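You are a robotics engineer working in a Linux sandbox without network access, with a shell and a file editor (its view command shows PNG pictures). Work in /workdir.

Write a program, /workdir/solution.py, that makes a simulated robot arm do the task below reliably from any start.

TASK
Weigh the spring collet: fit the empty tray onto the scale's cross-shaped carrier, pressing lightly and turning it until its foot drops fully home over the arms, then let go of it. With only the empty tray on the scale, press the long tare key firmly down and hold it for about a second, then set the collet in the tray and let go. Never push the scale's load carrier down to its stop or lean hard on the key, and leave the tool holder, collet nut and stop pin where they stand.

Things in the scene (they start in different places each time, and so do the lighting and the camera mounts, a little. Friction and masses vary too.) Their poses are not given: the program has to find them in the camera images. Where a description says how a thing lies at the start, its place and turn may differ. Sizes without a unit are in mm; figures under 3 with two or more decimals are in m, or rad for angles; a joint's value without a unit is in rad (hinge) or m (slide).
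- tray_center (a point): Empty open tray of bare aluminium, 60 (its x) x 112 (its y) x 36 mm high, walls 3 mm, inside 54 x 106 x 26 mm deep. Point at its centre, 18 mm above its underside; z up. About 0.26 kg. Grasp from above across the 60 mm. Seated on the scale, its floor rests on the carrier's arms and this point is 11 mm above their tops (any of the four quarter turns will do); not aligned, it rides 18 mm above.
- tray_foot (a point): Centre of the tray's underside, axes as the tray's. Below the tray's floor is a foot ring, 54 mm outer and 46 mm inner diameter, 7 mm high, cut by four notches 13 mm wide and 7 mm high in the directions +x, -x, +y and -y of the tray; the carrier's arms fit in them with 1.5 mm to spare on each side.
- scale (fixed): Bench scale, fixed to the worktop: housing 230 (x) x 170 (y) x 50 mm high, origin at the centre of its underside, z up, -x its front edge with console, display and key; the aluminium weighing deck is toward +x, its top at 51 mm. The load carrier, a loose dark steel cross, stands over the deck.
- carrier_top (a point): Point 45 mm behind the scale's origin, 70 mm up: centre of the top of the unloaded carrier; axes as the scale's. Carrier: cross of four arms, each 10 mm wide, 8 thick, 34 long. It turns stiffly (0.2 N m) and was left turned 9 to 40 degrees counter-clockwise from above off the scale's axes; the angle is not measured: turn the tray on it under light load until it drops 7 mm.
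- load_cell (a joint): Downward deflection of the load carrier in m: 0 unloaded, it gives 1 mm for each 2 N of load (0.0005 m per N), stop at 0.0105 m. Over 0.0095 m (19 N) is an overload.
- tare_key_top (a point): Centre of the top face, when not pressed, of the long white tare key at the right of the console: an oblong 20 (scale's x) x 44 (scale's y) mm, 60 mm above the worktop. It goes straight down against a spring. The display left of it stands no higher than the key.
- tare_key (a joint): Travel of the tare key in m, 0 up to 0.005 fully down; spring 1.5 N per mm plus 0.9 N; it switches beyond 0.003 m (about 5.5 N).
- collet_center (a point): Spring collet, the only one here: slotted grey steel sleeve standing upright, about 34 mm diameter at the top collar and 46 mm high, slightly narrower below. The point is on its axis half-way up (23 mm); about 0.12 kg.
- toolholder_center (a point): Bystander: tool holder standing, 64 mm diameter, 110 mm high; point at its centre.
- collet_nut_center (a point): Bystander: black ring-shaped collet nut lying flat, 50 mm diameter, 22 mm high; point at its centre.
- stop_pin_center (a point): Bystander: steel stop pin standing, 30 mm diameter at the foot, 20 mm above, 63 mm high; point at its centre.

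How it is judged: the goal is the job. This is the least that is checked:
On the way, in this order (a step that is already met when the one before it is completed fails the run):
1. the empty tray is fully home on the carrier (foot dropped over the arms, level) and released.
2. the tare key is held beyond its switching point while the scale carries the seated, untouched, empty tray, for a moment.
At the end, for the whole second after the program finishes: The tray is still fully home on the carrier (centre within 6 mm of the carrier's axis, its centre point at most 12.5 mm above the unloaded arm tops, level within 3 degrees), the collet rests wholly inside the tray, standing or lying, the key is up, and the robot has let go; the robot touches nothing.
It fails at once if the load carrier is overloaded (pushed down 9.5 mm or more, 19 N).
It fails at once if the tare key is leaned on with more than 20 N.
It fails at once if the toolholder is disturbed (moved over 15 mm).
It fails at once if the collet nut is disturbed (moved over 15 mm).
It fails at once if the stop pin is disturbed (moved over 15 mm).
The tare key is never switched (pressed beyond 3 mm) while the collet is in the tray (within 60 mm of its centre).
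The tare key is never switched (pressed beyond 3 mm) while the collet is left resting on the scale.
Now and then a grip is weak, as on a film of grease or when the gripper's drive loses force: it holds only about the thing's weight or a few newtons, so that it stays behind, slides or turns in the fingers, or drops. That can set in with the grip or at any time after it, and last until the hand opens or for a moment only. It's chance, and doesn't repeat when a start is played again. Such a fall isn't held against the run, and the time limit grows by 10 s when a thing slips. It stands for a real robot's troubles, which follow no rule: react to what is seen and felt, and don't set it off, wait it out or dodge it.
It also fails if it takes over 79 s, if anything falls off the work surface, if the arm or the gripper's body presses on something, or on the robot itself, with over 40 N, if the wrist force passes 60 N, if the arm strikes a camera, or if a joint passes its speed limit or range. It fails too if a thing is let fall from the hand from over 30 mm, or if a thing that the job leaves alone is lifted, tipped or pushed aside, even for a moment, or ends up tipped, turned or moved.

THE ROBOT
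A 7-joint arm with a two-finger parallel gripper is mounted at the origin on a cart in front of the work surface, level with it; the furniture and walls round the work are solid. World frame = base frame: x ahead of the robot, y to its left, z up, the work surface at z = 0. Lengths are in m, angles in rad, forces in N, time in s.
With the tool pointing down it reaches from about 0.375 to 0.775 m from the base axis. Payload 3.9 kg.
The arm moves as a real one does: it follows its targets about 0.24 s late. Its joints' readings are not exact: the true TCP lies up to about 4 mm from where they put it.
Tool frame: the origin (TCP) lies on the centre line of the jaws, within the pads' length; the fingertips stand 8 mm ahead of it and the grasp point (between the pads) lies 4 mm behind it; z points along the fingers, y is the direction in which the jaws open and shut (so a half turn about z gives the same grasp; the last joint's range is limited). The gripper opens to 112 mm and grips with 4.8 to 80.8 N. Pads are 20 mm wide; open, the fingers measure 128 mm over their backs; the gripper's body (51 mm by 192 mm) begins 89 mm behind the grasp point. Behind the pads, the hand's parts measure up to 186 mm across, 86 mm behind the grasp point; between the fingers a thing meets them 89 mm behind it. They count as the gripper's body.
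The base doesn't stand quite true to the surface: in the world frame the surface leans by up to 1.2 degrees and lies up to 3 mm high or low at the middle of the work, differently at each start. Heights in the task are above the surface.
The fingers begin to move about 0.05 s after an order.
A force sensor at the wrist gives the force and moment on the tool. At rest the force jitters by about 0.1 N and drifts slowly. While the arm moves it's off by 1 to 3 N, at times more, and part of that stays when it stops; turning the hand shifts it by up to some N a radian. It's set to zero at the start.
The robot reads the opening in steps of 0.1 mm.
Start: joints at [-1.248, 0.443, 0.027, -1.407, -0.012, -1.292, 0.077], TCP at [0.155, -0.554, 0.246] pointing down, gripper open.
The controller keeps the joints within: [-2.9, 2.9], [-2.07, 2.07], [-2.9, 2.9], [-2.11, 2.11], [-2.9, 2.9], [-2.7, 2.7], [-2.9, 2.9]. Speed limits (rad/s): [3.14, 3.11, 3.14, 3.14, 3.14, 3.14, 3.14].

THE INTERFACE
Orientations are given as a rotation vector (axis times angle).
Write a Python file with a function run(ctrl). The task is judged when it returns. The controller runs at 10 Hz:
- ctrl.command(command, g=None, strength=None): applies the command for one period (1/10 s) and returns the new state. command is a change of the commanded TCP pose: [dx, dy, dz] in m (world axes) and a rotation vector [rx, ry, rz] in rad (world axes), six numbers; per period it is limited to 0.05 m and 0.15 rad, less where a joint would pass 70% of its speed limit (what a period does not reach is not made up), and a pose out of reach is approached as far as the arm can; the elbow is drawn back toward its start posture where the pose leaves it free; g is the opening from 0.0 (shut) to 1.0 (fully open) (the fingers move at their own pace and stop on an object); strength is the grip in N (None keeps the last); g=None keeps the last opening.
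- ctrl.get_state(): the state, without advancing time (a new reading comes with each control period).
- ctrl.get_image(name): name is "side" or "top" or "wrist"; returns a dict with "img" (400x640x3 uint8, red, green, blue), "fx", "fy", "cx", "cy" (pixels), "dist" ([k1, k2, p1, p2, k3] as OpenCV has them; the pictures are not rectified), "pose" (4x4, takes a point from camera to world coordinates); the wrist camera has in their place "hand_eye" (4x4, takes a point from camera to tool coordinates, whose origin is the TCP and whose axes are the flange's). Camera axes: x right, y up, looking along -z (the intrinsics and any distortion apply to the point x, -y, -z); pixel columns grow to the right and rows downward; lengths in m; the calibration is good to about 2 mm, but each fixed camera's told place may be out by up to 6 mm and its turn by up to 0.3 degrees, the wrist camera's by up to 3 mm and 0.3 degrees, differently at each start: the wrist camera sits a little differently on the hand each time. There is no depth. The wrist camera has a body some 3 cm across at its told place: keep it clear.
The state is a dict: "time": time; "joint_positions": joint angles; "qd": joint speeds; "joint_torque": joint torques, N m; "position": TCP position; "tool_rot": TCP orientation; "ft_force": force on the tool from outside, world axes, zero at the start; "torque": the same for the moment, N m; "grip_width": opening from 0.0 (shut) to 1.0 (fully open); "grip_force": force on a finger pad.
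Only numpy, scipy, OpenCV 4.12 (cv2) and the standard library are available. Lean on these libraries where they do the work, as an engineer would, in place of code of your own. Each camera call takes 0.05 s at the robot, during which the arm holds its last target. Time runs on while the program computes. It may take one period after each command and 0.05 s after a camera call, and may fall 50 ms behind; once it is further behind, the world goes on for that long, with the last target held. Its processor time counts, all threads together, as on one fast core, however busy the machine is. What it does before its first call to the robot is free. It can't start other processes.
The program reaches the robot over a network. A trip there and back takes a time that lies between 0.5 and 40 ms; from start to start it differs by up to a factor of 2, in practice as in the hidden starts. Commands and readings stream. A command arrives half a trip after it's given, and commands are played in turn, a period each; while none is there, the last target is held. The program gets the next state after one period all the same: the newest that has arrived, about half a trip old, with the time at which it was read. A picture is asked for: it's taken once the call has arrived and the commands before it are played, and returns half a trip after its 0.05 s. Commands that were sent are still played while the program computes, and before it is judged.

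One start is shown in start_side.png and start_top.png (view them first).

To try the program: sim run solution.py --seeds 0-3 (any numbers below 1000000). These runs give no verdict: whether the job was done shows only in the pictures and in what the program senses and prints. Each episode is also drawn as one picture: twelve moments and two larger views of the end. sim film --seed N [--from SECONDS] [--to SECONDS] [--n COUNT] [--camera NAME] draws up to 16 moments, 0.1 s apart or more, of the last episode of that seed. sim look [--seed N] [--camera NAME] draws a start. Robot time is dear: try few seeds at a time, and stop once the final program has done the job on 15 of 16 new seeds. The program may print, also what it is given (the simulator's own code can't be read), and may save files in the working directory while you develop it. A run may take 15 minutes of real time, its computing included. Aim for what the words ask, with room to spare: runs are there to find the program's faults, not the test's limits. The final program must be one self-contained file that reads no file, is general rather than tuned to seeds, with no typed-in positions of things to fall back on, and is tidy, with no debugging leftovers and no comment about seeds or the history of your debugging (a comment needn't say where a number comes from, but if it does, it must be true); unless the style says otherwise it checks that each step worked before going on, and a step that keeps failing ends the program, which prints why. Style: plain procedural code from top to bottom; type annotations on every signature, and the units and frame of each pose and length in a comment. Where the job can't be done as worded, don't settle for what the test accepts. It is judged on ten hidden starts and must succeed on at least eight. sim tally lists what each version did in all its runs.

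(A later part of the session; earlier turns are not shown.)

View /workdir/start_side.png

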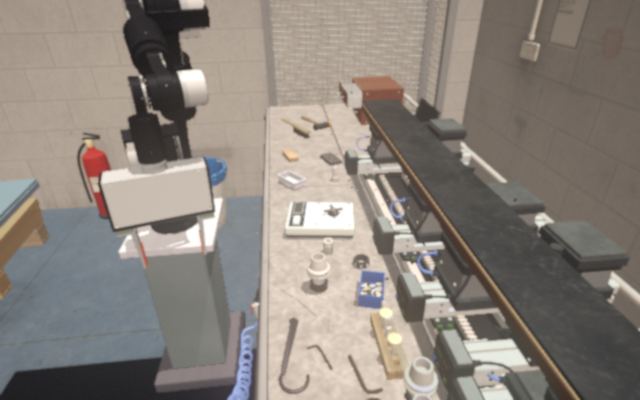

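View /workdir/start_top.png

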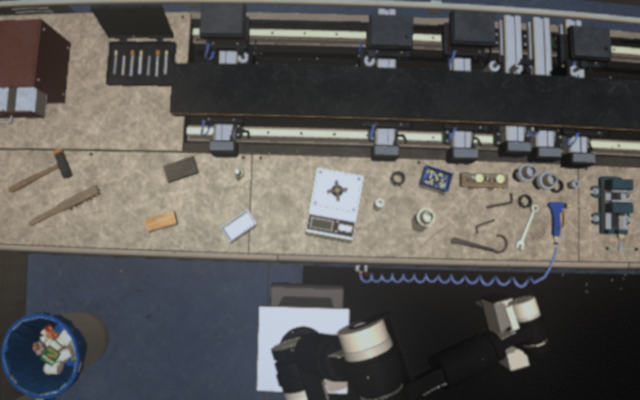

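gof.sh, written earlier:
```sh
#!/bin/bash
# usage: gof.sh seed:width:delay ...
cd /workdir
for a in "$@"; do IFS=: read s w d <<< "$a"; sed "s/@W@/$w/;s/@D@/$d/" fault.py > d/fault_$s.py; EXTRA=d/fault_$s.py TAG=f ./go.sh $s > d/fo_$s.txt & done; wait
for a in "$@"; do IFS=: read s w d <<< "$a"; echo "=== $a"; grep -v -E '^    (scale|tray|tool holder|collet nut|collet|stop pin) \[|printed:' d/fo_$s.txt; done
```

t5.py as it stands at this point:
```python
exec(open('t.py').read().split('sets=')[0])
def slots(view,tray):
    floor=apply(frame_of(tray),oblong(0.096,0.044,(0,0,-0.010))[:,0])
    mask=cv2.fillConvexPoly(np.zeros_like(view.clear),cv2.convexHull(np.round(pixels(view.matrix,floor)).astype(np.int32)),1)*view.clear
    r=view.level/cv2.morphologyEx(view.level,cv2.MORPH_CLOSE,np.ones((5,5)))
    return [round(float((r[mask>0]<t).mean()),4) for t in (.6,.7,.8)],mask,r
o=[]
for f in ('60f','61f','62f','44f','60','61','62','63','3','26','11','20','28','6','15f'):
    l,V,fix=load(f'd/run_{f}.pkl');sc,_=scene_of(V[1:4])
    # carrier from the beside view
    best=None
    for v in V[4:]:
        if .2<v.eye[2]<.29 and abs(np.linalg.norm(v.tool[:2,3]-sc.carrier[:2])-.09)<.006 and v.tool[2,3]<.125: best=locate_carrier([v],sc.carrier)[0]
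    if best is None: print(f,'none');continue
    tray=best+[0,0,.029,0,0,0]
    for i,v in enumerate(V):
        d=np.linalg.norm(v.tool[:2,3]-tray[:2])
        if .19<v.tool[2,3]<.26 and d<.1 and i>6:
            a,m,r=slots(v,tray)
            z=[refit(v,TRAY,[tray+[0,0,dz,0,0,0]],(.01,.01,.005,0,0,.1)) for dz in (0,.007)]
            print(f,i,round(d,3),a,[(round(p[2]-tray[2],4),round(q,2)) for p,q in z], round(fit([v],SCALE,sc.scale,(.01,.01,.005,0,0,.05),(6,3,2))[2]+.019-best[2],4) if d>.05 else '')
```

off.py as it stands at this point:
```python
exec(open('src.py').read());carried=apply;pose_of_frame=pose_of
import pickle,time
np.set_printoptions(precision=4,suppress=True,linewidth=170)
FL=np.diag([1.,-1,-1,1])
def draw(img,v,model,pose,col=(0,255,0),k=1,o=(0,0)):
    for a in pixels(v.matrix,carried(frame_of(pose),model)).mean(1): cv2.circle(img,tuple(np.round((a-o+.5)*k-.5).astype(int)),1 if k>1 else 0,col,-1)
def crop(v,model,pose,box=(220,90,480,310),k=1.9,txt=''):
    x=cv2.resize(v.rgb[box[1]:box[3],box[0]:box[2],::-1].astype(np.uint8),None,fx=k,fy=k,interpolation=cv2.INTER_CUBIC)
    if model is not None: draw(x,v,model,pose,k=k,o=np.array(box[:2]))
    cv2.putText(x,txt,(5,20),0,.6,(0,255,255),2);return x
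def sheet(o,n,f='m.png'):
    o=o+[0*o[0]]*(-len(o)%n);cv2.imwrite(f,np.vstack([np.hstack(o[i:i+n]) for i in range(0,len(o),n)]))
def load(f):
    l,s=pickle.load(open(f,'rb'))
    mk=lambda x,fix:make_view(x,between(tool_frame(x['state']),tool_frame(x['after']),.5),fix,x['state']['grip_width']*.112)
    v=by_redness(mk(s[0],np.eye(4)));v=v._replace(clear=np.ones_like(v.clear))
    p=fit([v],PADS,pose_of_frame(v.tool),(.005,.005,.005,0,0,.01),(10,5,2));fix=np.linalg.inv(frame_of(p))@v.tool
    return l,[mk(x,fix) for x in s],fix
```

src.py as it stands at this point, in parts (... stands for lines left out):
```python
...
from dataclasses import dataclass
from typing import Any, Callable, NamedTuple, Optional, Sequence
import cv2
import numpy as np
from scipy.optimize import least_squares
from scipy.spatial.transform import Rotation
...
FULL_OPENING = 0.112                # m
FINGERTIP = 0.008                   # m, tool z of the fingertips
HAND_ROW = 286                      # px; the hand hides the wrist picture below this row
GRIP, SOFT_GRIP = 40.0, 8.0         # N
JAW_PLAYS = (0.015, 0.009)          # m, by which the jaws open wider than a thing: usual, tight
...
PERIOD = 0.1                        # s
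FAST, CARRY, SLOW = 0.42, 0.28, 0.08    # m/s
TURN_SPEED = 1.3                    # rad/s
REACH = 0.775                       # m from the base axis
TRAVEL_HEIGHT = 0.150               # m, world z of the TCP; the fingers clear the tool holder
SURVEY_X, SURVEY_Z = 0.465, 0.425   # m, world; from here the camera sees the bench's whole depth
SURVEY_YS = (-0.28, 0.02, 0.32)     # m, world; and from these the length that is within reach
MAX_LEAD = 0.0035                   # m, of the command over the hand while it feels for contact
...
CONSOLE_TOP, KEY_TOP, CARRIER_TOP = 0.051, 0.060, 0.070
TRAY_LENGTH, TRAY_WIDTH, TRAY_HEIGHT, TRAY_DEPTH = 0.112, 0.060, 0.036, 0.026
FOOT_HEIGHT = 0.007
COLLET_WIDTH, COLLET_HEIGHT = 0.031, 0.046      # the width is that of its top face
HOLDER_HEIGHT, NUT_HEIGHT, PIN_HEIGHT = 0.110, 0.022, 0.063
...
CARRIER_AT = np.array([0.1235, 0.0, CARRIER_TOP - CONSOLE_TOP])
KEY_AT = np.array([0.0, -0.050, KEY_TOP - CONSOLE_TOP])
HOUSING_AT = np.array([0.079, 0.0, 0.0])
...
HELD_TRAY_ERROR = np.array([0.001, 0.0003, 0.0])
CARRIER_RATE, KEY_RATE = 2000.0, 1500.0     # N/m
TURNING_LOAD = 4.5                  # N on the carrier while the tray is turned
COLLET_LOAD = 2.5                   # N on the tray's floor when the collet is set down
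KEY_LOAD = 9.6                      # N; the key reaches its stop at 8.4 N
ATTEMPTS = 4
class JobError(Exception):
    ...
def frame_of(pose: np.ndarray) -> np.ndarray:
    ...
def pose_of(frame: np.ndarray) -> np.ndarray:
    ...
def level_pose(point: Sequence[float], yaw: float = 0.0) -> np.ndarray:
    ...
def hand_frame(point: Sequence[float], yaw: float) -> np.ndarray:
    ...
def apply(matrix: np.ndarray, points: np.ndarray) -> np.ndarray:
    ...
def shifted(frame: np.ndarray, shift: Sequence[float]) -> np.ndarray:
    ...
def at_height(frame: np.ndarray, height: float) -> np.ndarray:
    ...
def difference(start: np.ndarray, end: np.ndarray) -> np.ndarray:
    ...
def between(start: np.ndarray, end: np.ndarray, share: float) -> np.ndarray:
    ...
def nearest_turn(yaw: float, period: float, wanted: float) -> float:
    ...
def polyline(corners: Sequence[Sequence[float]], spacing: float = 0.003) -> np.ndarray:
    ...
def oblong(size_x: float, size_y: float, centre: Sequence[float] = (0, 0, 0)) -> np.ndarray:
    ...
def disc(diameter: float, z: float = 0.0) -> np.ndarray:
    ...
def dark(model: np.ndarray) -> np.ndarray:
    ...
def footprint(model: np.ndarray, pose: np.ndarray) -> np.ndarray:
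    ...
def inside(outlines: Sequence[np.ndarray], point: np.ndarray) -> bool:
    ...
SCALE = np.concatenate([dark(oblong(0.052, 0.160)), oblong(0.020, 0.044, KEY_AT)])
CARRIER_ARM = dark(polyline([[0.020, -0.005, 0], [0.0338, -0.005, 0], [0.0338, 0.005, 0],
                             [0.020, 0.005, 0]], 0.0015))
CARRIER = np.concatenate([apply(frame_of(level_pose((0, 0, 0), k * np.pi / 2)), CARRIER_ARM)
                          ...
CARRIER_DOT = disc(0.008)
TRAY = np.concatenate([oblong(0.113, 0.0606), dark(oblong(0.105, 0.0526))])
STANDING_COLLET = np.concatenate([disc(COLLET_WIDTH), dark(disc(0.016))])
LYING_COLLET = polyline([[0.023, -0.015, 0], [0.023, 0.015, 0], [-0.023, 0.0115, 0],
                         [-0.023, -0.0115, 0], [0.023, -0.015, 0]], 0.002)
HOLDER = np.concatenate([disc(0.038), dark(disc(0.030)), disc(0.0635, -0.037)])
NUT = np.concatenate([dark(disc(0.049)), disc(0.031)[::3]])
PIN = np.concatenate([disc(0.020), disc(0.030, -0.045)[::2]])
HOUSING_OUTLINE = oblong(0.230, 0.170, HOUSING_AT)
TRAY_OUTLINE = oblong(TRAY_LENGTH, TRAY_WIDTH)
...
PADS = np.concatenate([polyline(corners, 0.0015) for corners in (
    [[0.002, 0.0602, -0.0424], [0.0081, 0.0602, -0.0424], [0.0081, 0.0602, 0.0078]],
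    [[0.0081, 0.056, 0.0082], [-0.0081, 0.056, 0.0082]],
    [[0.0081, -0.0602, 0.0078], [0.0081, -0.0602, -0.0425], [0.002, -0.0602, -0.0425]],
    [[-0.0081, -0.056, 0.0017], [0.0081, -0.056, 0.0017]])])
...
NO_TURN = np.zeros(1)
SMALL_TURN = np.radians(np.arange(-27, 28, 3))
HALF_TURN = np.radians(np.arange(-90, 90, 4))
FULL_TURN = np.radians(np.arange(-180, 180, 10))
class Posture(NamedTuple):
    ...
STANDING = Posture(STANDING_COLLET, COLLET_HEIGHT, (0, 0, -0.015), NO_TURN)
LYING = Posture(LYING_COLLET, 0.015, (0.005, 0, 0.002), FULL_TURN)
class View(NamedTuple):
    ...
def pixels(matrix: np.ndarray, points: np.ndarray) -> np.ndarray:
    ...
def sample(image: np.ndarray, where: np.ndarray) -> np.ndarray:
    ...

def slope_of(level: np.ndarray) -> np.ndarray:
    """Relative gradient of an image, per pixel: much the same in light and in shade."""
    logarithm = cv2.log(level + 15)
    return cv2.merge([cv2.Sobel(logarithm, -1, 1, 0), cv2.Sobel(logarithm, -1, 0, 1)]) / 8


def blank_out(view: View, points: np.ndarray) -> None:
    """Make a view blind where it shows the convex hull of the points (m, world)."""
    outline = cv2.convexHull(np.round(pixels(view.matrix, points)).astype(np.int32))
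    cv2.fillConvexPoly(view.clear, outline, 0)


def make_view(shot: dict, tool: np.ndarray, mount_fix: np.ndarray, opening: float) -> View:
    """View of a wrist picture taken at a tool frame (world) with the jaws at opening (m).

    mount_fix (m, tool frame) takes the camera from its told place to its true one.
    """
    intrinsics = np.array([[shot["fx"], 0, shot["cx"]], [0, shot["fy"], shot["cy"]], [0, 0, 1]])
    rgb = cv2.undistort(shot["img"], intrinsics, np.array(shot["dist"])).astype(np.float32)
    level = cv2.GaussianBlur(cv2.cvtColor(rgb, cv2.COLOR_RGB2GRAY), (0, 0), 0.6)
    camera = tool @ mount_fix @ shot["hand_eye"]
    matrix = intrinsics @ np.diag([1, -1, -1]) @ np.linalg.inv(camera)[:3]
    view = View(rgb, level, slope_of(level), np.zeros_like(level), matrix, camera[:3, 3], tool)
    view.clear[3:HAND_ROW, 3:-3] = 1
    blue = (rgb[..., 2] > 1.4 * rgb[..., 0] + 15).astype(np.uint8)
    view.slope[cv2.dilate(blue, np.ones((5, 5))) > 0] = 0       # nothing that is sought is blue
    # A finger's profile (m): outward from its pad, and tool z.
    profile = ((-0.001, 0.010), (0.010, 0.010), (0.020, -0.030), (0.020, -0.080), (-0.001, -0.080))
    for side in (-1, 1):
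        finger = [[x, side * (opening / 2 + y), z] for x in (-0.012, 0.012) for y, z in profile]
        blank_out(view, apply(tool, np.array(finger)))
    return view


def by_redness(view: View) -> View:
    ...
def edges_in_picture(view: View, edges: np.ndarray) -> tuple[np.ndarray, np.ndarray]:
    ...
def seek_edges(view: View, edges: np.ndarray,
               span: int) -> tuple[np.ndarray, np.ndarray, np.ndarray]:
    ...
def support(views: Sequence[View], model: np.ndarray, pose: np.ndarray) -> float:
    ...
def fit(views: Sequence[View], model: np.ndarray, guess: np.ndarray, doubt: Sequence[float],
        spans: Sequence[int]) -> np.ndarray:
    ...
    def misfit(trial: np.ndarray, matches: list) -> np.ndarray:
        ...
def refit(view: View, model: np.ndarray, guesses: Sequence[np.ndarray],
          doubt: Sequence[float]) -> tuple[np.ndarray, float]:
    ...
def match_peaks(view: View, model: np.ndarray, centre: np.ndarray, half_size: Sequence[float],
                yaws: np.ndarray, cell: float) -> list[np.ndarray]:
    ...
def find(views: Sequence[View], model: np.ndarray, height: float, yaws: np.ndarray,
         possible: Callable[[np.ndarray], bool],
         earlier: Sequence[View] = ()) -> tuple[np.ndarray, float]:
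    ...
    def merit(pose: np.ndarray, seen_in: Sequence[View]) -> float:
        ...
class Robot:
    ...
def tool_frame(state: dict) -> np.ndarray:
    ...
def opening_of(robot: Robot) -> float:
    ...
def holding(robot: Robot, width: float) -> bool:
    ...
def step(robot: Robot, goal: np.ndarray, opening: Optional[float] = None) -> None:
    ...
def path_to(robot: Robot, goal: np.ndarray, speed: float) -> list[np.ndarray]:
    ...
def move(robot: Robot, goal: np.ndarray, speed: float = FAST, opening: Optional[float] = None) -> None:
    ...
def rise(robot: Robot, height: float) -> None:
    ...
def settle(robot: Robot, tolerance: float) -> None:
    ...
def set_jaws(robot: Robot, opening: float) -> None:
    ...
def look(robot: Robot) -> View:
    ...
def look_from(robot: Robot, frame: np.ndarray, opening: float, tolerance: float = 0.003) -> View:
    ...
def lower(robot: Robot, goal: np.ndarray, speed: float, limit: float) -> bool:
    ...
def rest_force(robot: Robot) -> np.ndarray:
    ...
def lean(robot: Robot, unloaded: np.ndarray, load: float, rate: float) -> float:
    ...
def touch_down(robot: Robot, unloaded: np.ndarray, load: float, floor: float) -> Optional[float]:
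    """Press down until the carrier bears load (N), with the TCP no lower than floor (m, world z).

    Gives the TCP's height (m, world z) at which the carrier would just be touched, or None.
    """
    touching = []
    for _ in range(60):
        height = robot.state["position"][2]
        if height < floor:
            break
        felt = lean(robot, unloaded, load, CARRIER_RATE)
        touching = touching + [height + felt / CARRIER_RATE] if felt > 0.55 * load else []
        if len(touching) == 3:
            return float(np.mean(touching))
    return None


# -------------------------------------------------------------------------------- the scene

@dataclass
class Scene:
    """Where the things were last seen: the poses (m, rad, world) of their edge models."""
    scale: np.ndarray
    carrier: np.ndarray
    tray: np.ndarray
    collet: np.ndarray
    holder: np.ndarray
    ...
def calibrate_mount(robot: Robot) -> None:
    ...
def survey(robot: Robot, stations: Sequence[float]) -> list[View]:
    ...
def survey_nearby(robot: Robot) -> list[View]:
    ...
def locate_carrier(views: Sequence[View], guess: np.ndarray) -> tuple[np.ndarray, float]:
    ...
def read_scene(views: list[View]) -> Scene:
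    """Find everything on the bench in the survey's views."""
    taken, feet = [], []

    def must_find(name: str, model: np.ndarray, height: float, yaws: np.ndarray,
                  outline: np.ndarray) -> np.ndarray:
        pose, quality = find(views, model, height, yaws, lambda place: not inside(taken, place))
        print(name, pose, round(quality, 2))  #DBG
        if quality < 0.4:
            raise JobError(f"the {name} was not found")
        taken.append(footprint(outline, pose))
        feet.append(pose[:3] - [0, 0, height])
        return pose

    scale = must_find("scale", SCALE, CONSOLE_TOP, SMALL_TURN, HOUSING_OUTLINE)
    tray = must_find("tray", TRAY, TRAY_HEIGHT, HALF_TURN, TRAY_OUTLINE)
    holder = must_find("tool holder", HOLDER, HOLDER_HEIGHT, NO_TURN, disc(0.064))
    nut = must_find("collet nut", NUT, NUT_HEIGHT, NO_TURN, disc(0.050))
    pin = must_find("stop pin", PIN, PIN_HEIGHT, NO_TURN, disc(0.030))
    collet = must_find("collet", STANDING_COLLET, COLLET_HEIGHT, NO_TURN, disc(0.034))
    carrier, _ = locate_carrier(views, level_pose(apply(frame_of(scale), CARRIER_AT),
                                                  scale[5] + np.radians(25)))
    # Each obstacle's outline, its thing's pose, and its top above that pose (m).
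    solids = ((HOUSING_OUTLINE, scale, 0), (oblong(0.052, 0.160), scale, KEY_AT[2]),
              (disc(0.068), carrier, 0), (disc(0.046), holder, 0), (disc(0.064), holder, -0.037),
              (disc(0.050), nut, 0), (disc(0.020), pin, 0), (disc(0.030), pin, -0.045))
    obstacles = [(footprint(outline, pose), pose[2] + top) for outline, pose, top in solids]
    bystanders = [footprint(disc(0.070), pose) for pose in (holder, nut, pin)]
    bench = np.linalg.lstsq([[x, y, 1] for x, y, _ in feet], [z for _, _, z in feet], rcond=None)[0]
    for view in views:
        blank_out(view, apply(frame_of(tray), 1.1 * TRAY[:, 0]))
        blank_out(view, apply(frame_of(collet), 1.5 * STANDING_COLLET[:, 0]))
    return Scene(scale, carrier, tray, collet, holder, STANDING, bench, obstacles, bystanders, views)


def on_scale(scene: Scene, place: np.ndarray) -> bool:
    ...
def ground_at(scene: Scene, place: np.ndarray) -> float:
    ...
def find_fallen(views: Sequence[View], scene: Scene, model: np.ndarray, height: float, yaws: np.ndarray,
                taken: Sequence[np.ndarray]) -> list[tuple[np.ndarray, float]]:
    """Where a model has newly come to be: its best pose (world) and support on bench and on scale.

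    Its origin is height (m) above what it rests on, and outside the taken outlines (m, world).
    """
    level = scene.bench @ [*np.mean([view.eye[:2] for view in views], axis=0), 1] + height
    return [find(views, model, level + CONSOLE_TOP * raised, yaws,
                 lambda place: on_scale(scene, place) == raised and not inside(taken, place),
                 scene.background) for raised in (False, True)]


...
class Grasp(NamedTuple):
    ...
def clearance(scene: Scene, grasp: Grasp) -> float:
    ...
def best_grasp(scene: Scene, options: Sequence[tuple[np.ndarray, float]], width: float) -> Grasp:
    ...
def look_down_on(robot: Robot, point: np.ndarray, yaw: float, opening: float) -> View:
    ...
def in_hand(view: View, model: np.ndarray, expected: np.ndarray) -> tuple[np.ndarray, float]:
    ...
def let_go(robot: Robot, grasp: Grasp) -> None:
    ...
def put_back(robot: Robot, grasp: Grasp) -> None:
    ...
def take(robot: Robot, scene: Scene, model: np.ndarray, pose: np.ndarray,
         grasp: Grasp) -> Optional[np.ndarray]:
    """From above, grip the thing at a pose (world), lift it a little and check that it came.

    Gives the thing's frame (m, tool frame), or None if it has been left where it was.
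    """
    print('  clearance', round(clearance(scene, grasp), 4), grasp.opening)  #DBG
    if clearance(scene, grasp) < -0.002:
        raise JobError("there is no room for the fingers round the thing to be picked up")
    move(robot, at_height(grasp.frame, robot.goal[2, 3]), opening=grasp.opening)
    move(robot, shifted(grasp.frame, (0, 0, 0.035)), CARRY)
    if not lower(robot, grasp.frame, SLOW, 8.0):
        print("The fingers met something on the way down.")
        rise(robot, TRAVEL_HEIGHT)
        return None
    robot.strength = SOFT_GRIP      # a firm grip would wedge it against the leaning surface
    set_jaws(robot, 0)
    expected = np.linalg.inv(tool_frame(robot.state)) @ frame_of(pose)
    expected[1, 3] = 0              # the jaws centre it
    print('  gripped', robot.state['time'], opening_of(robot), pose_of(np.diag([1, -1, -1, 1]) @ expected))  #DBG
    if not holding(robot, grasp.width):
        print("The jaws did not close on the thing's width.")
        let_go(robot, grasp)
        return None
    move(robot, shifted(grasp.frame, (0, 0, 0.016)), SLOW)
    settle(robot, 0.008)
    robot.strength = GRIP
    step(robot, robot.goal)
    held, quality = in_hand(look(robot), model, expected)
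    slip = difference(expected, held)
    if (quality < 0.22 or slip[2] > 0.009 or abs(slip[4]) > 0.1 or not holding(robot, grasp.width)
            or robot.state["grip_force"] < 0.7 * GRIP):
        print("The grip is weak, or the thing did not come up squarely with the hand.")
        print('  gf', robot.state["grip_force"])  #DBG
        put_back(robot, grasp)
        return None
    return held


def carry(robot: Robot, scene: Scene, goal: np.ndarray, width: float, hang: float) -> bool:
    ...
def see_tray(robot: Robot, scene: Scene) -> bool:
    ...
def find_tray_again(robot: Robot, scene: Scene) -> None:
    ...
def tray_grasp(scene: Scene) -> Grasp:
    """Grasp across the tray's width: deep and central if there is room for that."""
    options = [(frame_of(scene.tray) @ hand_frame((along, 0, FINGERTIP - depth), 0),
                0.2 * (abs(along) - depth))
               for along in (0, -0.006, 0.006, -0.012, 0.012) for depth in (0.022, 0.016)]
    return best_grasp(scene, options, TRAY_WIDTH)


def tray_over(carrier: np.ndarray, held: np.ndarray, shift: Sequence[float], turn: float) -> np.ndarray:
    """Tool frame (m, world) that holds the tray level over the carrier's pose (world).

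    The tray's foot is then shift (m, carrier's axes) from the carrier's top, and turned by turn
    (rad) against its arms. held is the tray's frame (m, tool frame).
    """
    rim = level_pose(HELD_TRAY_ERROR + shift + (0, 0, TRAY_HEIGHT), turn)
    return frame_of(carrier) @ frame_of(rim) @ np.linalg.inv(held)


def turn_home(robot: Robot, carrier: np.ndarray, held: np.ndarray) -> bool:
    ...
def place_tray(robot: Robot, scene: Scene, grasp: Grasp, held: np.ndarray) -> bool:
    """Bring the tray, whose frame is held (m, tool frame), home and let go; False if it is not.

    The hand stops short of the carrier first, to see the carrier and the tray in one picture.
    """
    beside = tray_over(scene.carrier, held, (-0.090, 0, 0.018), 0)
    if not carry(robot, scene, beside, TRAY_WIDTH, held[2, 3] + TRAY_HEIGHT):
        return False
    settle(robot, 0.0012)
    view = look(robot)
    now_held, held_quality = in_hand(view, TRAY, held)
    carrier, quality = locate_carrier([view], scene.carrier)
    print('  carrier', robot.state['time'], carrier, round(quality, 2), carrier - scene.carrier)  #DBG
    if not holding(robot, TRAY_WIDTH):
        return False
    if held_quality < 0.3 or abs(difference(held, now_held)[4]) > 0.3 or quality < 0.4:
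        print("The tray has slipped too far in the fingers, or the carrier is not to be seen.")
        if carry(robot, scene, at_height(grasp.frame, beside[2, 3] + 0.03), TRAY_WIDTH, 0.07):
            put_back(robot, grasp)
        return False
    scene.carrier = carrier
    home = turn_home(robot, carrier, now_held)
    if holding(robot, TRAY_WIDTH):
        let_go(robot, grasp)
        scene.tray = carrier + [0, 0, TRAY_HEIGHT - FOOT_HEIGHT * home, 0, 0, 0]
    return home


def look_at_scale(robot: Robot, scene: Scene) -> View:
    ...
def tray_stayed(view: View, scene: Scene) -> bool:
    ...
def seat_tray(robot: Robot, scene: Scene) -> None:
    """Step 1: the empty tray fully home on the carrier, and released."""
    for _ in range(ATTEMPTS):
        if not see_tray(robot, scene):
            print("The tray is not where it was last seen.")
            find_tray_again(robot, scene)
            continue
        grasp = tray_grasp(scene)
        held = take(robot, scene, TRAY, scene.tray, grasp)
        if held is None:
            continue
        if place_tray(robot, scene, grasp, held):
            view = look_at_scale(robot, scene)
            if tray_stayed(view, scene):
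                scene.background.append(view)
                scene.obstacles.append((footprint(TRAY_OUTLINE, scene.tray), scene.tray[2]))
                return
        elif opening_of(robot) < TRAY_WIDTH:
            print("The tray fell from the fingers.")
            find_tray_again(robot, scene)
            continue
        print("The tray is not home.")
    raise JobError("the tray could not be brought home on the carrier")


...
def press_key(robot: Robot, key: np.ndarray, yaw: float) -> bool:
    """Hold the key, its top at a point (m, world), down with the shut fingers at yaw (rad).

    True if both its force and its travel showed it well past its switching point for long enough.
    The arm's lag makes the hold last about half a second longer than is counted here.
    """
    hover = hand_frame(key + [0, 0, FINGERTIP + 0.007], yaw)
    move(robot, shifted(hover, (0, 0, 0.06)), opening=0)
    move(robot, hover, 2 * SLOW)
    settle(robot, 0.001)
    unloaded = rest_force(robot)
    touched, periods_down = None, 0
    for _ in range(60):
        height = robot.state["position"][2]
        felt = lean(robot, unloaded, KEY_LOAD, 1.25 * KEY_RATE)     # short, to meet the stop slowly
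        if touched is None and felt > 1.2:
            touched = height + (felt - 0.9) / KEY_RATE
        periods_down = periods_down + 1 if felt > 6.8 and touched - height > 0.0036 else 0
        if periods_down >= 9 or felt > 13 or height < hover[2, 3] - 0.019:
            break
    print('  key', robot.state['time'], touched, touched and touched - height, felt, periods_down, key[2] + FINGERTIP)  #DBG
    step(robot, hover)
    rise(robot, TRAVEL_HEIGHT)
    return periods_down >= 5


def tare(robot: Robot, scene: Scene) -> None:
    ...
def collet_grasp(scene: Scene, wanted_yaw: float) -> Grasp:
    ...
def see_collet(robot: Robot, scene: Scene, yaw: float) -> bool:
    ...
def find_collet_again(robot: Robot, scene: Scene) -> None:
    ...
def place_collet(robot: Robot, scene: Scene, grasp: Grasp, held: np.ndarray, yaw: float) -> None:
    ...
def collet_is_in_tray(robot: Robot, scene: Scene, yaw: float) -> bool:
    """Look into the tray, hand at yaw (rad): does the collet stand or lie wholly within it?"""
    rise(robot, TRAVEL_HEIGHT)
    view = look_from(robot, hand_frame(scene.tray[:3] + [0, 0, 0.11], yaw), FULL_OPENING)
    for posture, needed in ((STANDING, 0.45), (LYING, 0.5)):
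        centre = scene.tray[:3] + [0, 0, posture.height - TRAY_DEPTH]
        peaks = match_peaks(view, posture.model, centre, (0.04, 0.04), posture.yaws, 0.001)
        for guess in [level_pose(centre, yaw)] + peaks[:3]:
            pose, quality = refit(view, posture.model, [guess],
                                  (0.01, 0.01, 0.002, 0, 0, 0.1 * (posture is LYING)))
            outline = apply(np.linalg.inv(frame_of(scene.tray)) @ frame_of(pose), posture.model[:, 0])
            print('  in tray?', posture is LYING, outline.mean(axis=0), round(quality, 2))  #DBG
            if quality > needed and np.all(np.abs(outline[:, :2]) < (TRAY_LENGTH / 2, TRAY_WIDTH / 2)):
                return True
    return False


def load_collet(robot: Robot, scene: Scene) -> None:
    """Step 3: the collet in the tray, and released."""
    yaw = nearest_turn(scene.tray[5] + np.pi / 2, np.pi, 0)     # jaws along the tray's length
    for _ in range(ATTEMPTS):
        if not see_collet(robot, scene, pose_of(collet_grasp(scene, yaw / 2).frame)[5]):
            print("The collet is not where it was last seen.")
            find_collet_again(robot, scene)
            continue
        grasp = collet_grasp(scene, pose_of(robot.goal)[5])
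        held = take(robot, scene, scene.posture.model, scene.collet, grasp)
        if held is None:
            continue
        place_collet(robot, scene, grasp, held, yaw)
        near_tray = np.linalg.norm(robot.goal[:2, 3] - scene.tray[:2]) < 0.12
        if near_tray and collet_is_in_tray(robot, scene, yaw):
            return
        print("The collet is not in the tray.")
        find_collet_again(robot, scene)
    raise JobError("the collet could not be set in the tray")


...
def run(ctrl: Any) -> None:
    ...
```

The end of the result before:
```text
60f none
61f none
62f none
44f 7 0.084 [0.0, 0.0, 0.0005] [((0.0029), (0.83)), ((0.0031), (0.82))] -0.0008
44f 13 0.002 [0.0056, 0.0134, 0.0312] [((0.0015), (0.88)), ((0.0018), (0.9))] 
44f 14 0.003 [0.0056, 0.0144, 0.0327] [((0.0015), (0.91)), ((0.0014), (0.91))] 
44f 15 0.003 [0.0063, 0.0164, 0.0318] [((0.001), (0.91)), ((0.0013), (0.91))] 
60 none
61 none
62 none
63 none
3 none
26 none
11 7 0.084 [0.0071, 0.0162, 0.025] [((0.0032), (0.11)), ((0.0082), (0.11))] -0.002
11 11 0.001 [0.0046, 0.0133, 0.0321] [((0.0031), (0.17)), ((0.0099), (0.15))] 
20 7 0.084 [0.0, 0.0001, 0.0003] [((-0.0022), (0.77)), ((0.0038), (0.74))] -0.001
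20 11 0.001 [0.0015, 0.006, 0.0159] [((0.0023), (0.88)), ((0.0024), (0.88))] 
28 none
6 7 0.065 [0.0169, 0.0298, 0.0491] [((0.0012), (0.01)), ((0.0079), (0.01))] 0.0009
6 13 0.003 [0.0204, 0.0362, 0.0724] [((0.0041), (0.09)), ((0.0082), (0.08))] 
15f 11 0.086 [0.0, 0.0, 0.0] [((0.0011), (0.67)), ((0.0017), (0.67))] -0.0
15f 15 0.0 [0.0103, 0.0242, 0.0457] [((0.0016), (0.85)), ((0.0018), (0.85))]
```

```bash
cd /workdir && python3 - <<'E'
s=open('t5.py').read()
s=s.replace("        if .2<v.eye[2]<.29 and abs(np.linalg.norm(v.tool[:2,3]-sc.carrier[:2])-.09)<.006 and v.tool[2,3]<.125: best=locate_carrier([v],sc.carrier)[0]",
"        if .08<np.linalg.norm(v.tool[:2,3]-sc.carrier[:2])<.11 and v.tool[2,3]<.135:\n            c,q=locate_carrier([v],sc.carrier)\n            if q>.7: best=c")
s=s.replace("tray=best+[0,0,.029,0,0,0]","tray=best+[0,0,.029,0,0,0]\n    if support([V[-1]],TRAY,tray+[0,0,0,0,0,np.pi/2])>support([V[-1]],TRAY,tray): tray[5]+=np.pi/2")
s=s.replace("'15f'):","'15f','63f'):")
open('t5.py','w').write(s)
E
python3 t5.py | sed 's/np.float[0-9]*//g'; python3 - <<'E'
exec(open('/workdir/off.py').read().replace("open('src.py')","open('/workdir/src.py')"))
l,V,fix=load('/workdir/d/run_60.pkl')
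for v in V: print(v.tool[:3,3],v.eye)
E
```

```text
60f 7 0.082 [0.0, 0.0, 0.0] [((0.0026), (0.8)), ((0.0021), (0.81))] -0.0024
60f 13 0.0 [0.0, 0.0, 0.0] [((0.0016), (0.76)), ((0.0015), (0.76))] 
61f 7 0.083 [0.0, 0.0, 0.0] [((0.0021), (0.77)), ((0.0028), (0.77))] -0.0026
61f 11 0.0 [0.0008, 0.0167, 0.0488] [((0.0012), (0.76)), ((0.0013), (0.76))] 
62f 11 0.083 [0.0, 0.0, 0.0] [((0.0027), (0.7)), ((0.003), (0.7))] -0.0021
62f 15 0.0 [0.0115, 0.0255, 0.0436] [((-0.0002), (0.62)), ((0.0011), (0.62))] 
44f 7 0.084 [0.0, 0.0, 0.0005] [((0.0029), (0.83)), ((0.0031), (0.82))] -0.0008
44f 13 0.002 [0.0056, 0.0134, 0.0312] [((0.0015), (0.88)), ((0.0018), (0.9))] 
44f 14 0.003 [0.0056, 0.0144, 0.0327] [((0.0015), (0.91)), ((0.0014), (0.91))] 
44f 15 0.003 [0.0063, 0.0164, 0.0318] [((0.001), (0.91)), ((0.0013), (0.91))] 
60 7 0.082 [0.0, 0.0, 0.0] [((0.0009), (0.82)), ((0.0029), (0.8))] -0.002
60 11 0.0 [0.0068, 0.0144, 0.0325] [((0.0008), (0.76)), ((0.0009), (0.76))] 
61 7 0.083 [0.0, 0.0, 0.0] [((0.0019), (0.77)), ((0.0025), (0.77))] -0.0028
61 11 0.0 [0.0006, 0.0037, 0.0147] [((0.0004), (0.77)), ((0.0021), (0.58))] 
62 7 0.083 [0.0, 0.0, 0.0] [((0.0026), (0.71)), ((0.0027), (0.7))] -0.0024
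62 11 0.0 [0.0135, 0.0269, 0.0446] [((-0.0005), (0.65)), ((0.0007), (0.65))] 
63 7 0.081 [0.0, 0.0, 0.0] [((0.0007), (0.73)), ((0.0015), (0.73))] -0.001
63 11 0.0 [0.0126, 0.0253, 0.0477] [((-0.0002), (0.82)), ((-0.0001), (0.82))] 
3 7 0.083 [0.0008, 0.0015, 0.0015] [((0.002), (0.66)), ((0.0041), (0.64))] -0.0034
26 7 0.084 [0.0, 0.0, 0.0] [((0.0031), (0.66)), ((0.0037), (0.65))] -0.0002
26 11 0.083 [0.0, 0.0, 0.0] [((0.0033), (0.66)), ((0.0037), (0.69))] -0.0
11 7 0.084 [0.0, 0.0, 0.0] [((-0.0018), (0.74)), ((0.0031), (0.74))] -0.002
11 11 0.001 [0.0046, 0.0133, 0.03] [((0.0019), (0.89)), ((0.0024), (0.88))] 
20 7 0.084 [0.0, 0.0001, 0.0003] [((-0.0022), (0.77)), ((0.0038), (0.74))] -0.001
20 11 0.001 [0.0015, 0.006, 0.0159] [((0.0023), (0.88)), ((0.0024), (0.88))] 
28 7 0.062 [0.0, 0.0004, 0.0042] [((0.0017), (0.81)), ((0.002), (0.81))] -0.0031
28 11 0.001 [0.004, 0.0102, 0.0284] [((-0.0014), (0.73)), ((0.0009), (0.73))] 
28 14 0.003 [0.007, 0.0104, 0.0282] [((-0.0011), (0.69)), ((0.017), (0.5))] 
28 15 0.004 [0.0062, 0.0141, 0.0308] [((-0.0006), (0.68)), ((0.0163), (0.49))] 
28 16 0.003 [0.0076, 0.0143, 0.03] [((-0.0005), (0.68)), ((0.0154), (0.49))] 
6 7 0.065 [0.0169, 0.0298, 0.0491] [((0.0012), (0.01)), ((0.0079), (0.01))] 0.0009
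6 13 0.003 [0.0204, 0.0362, 0.0724] [((0.0041), (0.09)), ((0.0082), (0.08))] 
15f 11 0.086 [0.0, 0.0, 0.0] [((0.0011), (0.67)), ((0.0017), (0.67))] -0.0
15f 15 0.0 [0.0103, 0.0242, 0.0457] [((0.0016), (0.85)), ((0.0018), (0.85))] 
63f 12 0.0 [0.0, 0.0026, 0.0086] [((0.01), (0.64)), ((0.0122), (0.61))] 
63f 14 0.005 [0.0, 0.0023, 0.008] [((0.0009), (0.74)), ((0.0011), (0.75))] 
[ 0.1554 -0.5532  0.2458] [ 0.192  -0.6112  0.4288]
[ 0.4642 -0.2812  0.4257] [ 0.5296 -0.2613  0.6087]
[0.4637 0.0187 0.425 ] [0.5294 0.0384 0.6079]
[0.4652 0.3187 0.4262] [0.53   0.338  0.6095]
[ 0.3674 -0.378   0.1505] [ 0.4349 -0.3857  0.3337]
[ 0.3682 -0.3803  0.0389] [ 0.4359 -0.388   0.222 ]
[ 0.4759 -0.0265  0.1123] [0.5063 0.0342 0.2955]
[0.4553 0.0236 0.2247] [0.5156 0.0547 0.4079]
[0.5006 0.2564 0.1503] [0.5685 0.2528 0.3335]
[0.5016 0.2532 0.0472] [0.5696 0.2493 0.2303]
[0.5368 0.0371 0.152 ] [0.5974 0.006  0.3351]
[0.5365 0.0374 0.2078] [0.5973 0.0067 0.3909]
```

```bash
cd /workdir && python3 - <<'E'
s=open('src.py').read()
def rep(a,b):
    global s
    assert s.count(a)==1,(s.count(a),a)
    s=s.replace(a,b)
rep('''def blank_out(view: View, points: np.ndarray) -> None:
    """Make a view blind where it shows the convex hull of the points (m, world)."""
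    outline = cv2.convexHull(np.round(pixels(view.matrix, points)).astype(np.int32))
    cv2.fillConvexPoly(view.clear, outline, 0)
''','''def region(view: View, points: np.ndarray) -> np.ndarray:
    """Mask of the pixels at which a view shows the convex hull of the points (m, world)."""
    outline = cv2.convexHull(np.round(pixels(view.matrix, points)).astype(np.int32))
    return cv2.fillConvexPoly(np.zeros_like(view.clear), outline, 1) > 0
''')
rep("blank_out(view, apply(tool, np.array(finger)))","view.clear[region(view, apply(tool, np.array(finger)))] = 0")
rep("blank_out(view, apply(frame_of(tray), 1.1 * TRAY[:, 0]))","view.clear[region(view, apply(frame_of(tray), 1.1 * TRAY[:, 0]))] = 0")
rep("blank_out(view, apply(frame_of(collet), 1.5 * STANDING_COLLET[:, 0]))","view.clear[region(view, apply(frame_of(collet), 1.5 * STANDING_COLLET[:, 0]))] = 0")
rep("level + CONSOLE_TOP * raised","level + KEY_TOP * raised")
rep('''    slip = difference(expected, held)
    if (quality < 0.22 or slip[2] > 0.009 or abs(slip[4]) > 0.1 or not holding(robot, grasp.width)
            or robot.state["grip_force"] < 0.7 * GRIP):
        print("The grip is weak, or the thing did not come up squarely with the hand.")''','''    came = quality > 0.22 and held[2, 3] - expected[2, 3] < 0.009 and holding(robot, grasp.width)
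    if not came or robot.state["grip_force"] < 0.7 * GRIP:
        print("The grip is weak, or the thing did not come up with the hand.")''')
rep('''    scale: np.ndarray
    carrier: np.ndarray
    tray: np.ndarray
''','''    scale: np.ndarray
    carrier: np.ndarray
    tray: np.ndarray
    tray_at_start: np.ndarray
''')
rep("    return Scene(scale, carrier, tray, collet, holder, STANDING, bench, obstacles, bystanders, views)","    return Scene(scale, carrier, tray, tray, collet, holder, STANDING, bench, obstacles, bystanders, views)")
rep('''def tray_over(''','''def stands_level(scene: Scene) -> bool:
    """Whether the tray was last seen on a flat support: the bench, or squarely on the carrier."""
    off_carrier = scene.tray[:3] - scene.carrier[:3] - [0, 0, TRAY_HEIGHT - FOOT_HEIGHT / 2]
    return np.hypot(*scene.tray[3:5]) < 0.01 and (np.linalg.norm(off_carrier) < 0.007
                                                  or not on_scale(scene, scene.tray[:2]))


def return_tray(robot: Robot, scene: Scene, grasp: Grasp, held: np.ndarray) -> None:
    """Stand the tray, whose frame is held (m, tool frame), at its first place, for a new grip."""
    yaw = nearest_turn(scene.tray_at_start[5], np.pi, pose_of(robot.goal)[5])
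    scene.tray = level_pose(scene.tray_at_start[:3], yaw)
    down = frame_of(scene.tray) @ np.linalg.inv(held)
    hang = held[2, 3] + TRAY_HEIGHT
    if carry(robot, scene, at_height(down, scene.carrier[2] + 0.025 + hang), TRAY_WIDTH, hang):
        put_back(robot, grasp._replace(frame=down))


def tray_over(''')
rep('''    if held_quality < 0.3 or abs(difference(held, now_held)[4]) > 0.3 or quality < 0.4:
        print("The tray has slipped too far in the fingers, or the carrier is not to be seen.")
        if carry(robot, scene, at_height(grasp.frame, beside[2, 3] + 0.03), TRAY_WIDTH, 0.07):
            put_back(robot, grasp)
        return False''','''    if held_quality < 0.3 or abs(now_held[0, 2]) > 0.06 or quality < 0.4:
        print("The tray has tipped or slid far in the fingers, or the carrier is not to be seen.")
        return_tray(robot, scene, grasp, held)
        return False''')
rep('''        if place_tray(robot, scene, grasp, held):
            view''','''        if not stands_level(scene):
            print("The tray may hang askew in the fingers.")
            return_tray(robot, scene, grasp, held)
        elif place_tray(robot, scene, grasp, held):
            view''')
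rep('''        elif opening_of(robot) < TRAY_WIDTH:
            print("The tray fell from the fingers.")
            find_tray_again(robot, scene)
            continue
        print("The tray is not home.")
''','''            print("The tray did not stay centred on the carrier.")
            continue
        print("The tray is not home.")
        if opening_of(robot) < TRAY_WIDTH:
            print("It fell from the fingers.")
            find_tray_again(robot, scene)
''')
a=s.index('    for posture, needed in');b=s.index('def load_collet')
s=s[:a]+'''    guess = level_pose(scene.tray[:3] + [0, 0, COLLET_HEIGHT - TRAY_DEPTH])
    standing, quality = refit(view, STANDING_COLLET, [guess], (0.01, 0.01, 0.002, 0, 0, 0))
    # However it lies, its slots show as thin dark lines, of which the empty tray has none.
    within = region(view, apply(frame_of(scene.tray), oblong(0.096, 0.044, (0, 0, -0.010))[:, 0]))
    slots = view.level < 0.8 * cv2.morphologyEx(view.level, cv2.MORPH_CLOSE, np.ones((5, 5)))
    print('  in tray?', robot.state['time'], standing - guess, round(quality, 2), slots[within].mean())  #DBG
    return quality > 0.45 and np.linalg.norm(standing - guess) < 0.01 or slots[within].mean() > 0.015


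'''+s[b:]
rep("does the collet stand or lie wholly within it?","does the collet stand or lie in it?")
rep("periods_down >= 9 or","periods_down >= 8 or")
open('src.py','w').write(s)
E
./gof.sh 60:31:1.6 63:60:2.6 61:31:1.5 64:31:1.2
```

```text
=== 60:31:1.6
seed 60: ran (58.5 s, 2.83 s of it while the program computed)
  peaks (forces smoothed over 0.04 s; joint_speed as a share of its limit): {'wrist_N': 12.47, 'joint_speed': 0.46}
    close tray 10.5583 [ 0.3684 -0.3801  0.0364  0.      0.     -0.4032] 0.93
      clearance 0.1163 0.075
      gripped 13.2583 0.059910508474576275 [-0.0004  0.      0.0135  0.      0.0013  0.0002]
      in hand [-0.0003  0.0007  0.0105  0.      0.0013  0.0019] 0.77
      in hand [-0.0003  0.0008  0.0096  0.      0.0013 -0.0014] 0.7
      carrier 17.6667 [0.5365 0.0376 0.0691 0.     0.     0.8105] 0.91 [-0.0002 -0.0016  0.0016  0.      0.     -0.0028]
      riding 20.6667 0.09679661235930705 0.09545396701975138
      drop 23.3667 0 0 0.0 0.007006525847808087
      home? [-0.0006  0.0012  0.0006  0.      0.      0.0012] 0.82
      key 30.025 0.06719418087223754 0.004769336025519412 8.118042783229644 8 0.06487780204730423
    close collet 32.775 [0.5017 0.2535 0.0461 0.     0.     0.    ] 0.91 [ 0.0005 -0.0011 -0.004   0.      0.      0.    ]
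      clearance 0.0622 0.046
      gripped 35.375 0.03177762711864406 [-0.0002  0.      0.0144 -0.0001  0.0016  0.0001]
      in hand [-0.0008  0.0004  0.0126 -0.0001  0.0016  0.0001] 0.77
    FAULT at 38.1333 [0.521  0.1404 0.1526]
      in hand [-0.0008  0.0004  0.0126 -0.0001  0.0016  0.0001] 0.0
      in tray? 40.2417 [ 0.0006 -0.0005 -0.      0.      0.      0.    ] 0.14 0.0
    The collet is not in the tray.
      collet again [(array([0.5019, 0.1842, 0.0379, 0.    , 0.    , 0.    ]), np.float64(0.21)), (array([0.5721, 0.0982, 0.1064, 0.    , 0.    , 0.    ]), np.float64(0.2)), (array([ 0.487 ,  0.194 ,  0.025 ,  0.    ,  0.    , -1.3287]), np.float64(0.74)), (array([ 0.4304, -0.0333,  0.0739,  0.    ,  0.    , -1.4235]), np.float64(0.23))]
    close collet 46.3333 [ 0.4862  0.1943  0.018   0.      0.     -1.3343] 0.84 [-0.0008  0.0003  0.0002  0.      0.     -0.0056]
      clearance 0.0426 0.046
      gripped 49.0333 0.03132203389830509 [-0.0049  0.     -0.0025  0.0001  0.0003  0.0007]
      in hand [-0.0047  0.0005 -0.0008  0.0001  0.0003  0.0009] 0.49
      in hand [-0.005   0.0007 -0.0001  0.0001  0.0003 -0.0009] 0.46
      collet down 55.1417 0.09402983614170345 0.08787927683899312
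      in tray? 57.2 [ 0.0025 -0.0006 -0.0005  0.      0.      0.    ] 0.35 0.07192807192807193
    Done: the collet is in the tray on the tared scale.
seed 60 drawn, picture: /workdir/pics/film_39_60.png
=== 63:60:2.6
seed 63: ran (69.55 s, 3.29 s of it while the program computed)
  peaks (forces smoothed over 0.04 s; joint_speed as a share of its limit): {'wrist_N': 16.42, 'joint_speed': 0.47}
    close tray 9.4083 [ 0.4323  0.3383  0.0421  0.      0.     -0.9313] 0.93
      clearance 0.1304 0.075
      gripped 12.1083 0.059910508474576275 [-0.0003  0.      0.0133  0.0002  0.0014 -0.0001]
      in hand [-0.0001  0.0006  0.0092  0.0002  0.0014 -0.0003] 0.82
    FAULT at 15.8667 [0.4871 0.0279 0.1175]
      in hand [-0.0001 -0.0019 -0.0072  0.0002  0.0014  0.0255] 0.57
      carrier 16.825 [0.573  0.0441 0.071  0.     0.     0.2545] 0.89 [-0.0016 -0.0018  0.0009  0.      0.      0.0045]
    The tray is not home.
    It fell from the fingers.
      tray again [(array([ 0.6228,  0.4348,  0.0387,  0.    ,  0.    , -1.2308]), np.float64(0.12)), (array([0.49  , 0.0171, 0.0959, 0.    , 0.    , 0.2756]), np.float64(0.52)), (array([ 0.6249,  0.4373,  0.0345, -0.0943,  0.0109, -1.2237]), np.float64(-0.07)), (array([0.49  , 0.0172, 0.0936, 0.1452, 0.0939, 0.2899]), np.float64(0.45))]
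    close tray 23.6917 [0.4892 0.016  0.0906 0.     0.     0.2937] 0.7
      clearance 0.0132 0.075
      gripped 26.2917 0.06184677966101696 [0.0001 0.     0.0074 0.     0.0016 0.0001]
      in hand [-0.0005 -0.0002  0.0035  0.      0.0016 -0.0083] 0.73
    The tray may hang askew in the fingers.
    The tray is not home.
    close tray 33.8083 [ 0.4331  0.3434  0.0421  0.      0.     -0.8827] 0.95
      clearance 0.127 0.075
      gripped 36.5083 0.059910508474576275 [-0.0001  0.      0.0133 -0.0002  0.0009 -0.0005]
      in hand [-0.      0.0005  0.0092 -0.0002  0.0009 -0.0009] 0.83
      in hand [-0.0001  0.0006  0.0095 -0.0002  0.0009 -0.0039] 0.69
      carrier 41.1333 [0.5731 0.044  0.0715 0.     0.     0.2563] 0.9 [-0.0015 -0.0019  0.0015  0.      0.      0.0062]
      riding 44.3333 0.09787262496415224 0.097966058907521
      drop 46.6333 0 0 -2.0 0.006939943882084437
      home? [ 0.0009 -0.0003  0.0008  0.      0.     -0.0279] 0.72
      key 53.0917 0.07083020822402643 0.004681277037778431 8.220625944841732 8 0.06896524747366431
    close collet 55.6583 [ 0.5286 -0.3365  0.0466  0.      0.      0.    ] 0.9 [-0.001  -0.0011  0.0029  0.      0.      0.    ]
      clearance 0.014 0.046
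      gripped 58.2583 0.031435932203389826 [-0.0003  0.      0.0151  0.0005  0.0006  0.    ]
      in hand [-0.0011  0.0004  0.0158  0.0005  0.0006  0.    ] 0.8
      in hand [-0.0011  0.0003  0.0155  0.0005  0.0006  0.    ] 0.79
      collet down 66.1833 0.10220437327528249 0.10500940823894317
      in tray? 68.2417 [ 0.0011  0.     -0.0011  0.      0.      0.    ] 0.83 0.04597372929754426
    Done: the collet is in the tray on the tared scale.
seed 63 drawn, picture: /workdir/pics/film_40_63.png
=== 61:31:1.5
seed 61: ran (43.23 s, 2.8 s of it while the program computed)
  peaks (forces smoothed over 0.04 s; joint_speed as a share of its limit): {'wrist_N': 14.74, 'joint_speed': 0.43}
    close tray 9.175 [ 0.4374  0.3736  0.0353  0.      0.     -0.501 ] 0.85
      clearance 0.0561 0.075
      gripped 11.875 0.06002440677966102 [0.     0.     0.0135 0.0008 0.0012 0.0001]
      in hand [ 0.0016  0.0007  0.0069  0.0008  0.0012 -0.    ] 0.81
      in hand [ 0.0015  0.0007  0.0073  0.0008  0.0012 -0.0002] 0.72
      carrier 16.6917 [0.5721 0.134  0.0672 0.     0.     0.4683] 0.86 [ 0.0007 -0.0022  0.0013  0.      0.     -0.0059]
      riding 19.8917 0.09694010083668751 0.09598253393079945
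      drop 22.1917 0 0 -2.0 0.0069380967448859215
      home? [-0.0006 -0.0003  0.0013  0.      0.     -0.029 ] 0.78
      key 28.7583 0.06417634093759624 0.004690753808935133 8.036764257273013 8 0.06259938928933592
    close collet 31.2167 [ 0.4613 -0.2777  0.0381  0.      0.      0.    ] 0.68 [ 0.0003 -0.0015  0.0009  0.      0.      0.    ]
      clearance 0.0636 0.046
      gripped 33.9167 0.03120813559322034 [-0.0001  0.      0.015   0.0002  0.0003  0.    ]
      in hand [-0.0005  0.0002  0.0158  0.0002  0.0003  0.    ] 0.7
    FAULT at 36.5833 [ 0.4853 -0.1996  0.1483]
    The collet is not in the tray.
      collet again [(array([ 0.6196, -0.4309,  0.042 ,  0.    ,  0.    ,  0.    ]), np.float64(0.22)), (array([0.4462, 0.0399, 0.1019, 0.    , 0.    , 0.    ]), np.float64(0.14)), (array([ 0.5918,  0.2267,  0.0113,  0.    ,  0.    , -2.9762]), np.float64(0.26)), (array([0.5498, 0.0668, 0.0725, 0.    , 0.    , 0.1515]), np.float64(0.29))]
    Stopped: the fallen collet was not found.
seed 61 drawn, picture: /workdir/pics/film_38_61.png
=== 64:31:1.2
seed 64: ran (44.43 s, 2.69 s of it while the program computed)
  peaks (forces smoothed over 0.04 s; joint_speed as a share of its limit): {'wrist_N': 17.64, 'joint_speed': 0.41}
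    close tray 9.45 [0.4447 0.3535 0.0369 0.     0.     0.8322] 0.88
      clearance 0.0515 0.075
      gripped 12.15 0.06002440677966102 [ 0.0017  0.      0.0139 -0.     -0.0006  0.0001]
      in hand [ 0.0015  0.0006  0.0091 -0.     -0.0006 -0.002 ] 0.85
      in hand [ 0.0016  0.0009  0.0106 -0.     -0.0006 -0.0025] 0.68
      carrier 16.9667 [ 0.5557 -0.0628  0.0658  0.      0.      0.5432] 0.9 [ 0.0011 -0.0033  0.0033  0.      0.      0.0024]
      riding 20.8667 0.09206309703406738 0.09121131798300414
      drop 23.6667 0 0 0.0 0.007219037312847648
      home? [0.0002 0.0015 0.0007 0.     0.     0.0006] 0.67
      key 30.4333 0.06733202278541364 0.0049220925562360185 8.155399181143729 8 0.06515683843444978
    close collet 33.0 [ 0.4032 -0.3946  0.0438  0.      0.      0.    ] 0.8 [ 0.0016 -0.0011  0.0033  0.      0.      0.    ]
      clearance 0.1097 0.046
      gripped 35.7 0.03120813559322034 [-0.0002  0.      0.0148  0.0001  0.0007 -0.    ]
      in hand [ 0.0001  0.0007  0.0168  0.0001  0.0007 -0.    ] 0.73
    FAULT at 38.0583 [ 0.411  -0.3835  0.1446]
    The collet is not in the tray.
      collet again [(array([0.5868, 0.2007, 0.0374, 0.    , 0.    , 0.    ]), np.float64(0.16)), (array([ 0.6028, -0.0082,  0.101 ,  0.    ,  0.    ,  0.    ]), np.float64(0.15)), (array([ 0.3671,  0.2121,  0.0184,  0.    ,  0.    , -3.2208]), np.float64(0.33)), (array([ 0.4319, -0.1091,  0.0721,  0.    ,  0.    , -1.6652]), np.float64(0.29))]
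    Stopped: the fallen collet was not found.
seed 64 drawn, picture: /workdir/pics/film_41_64.png
```

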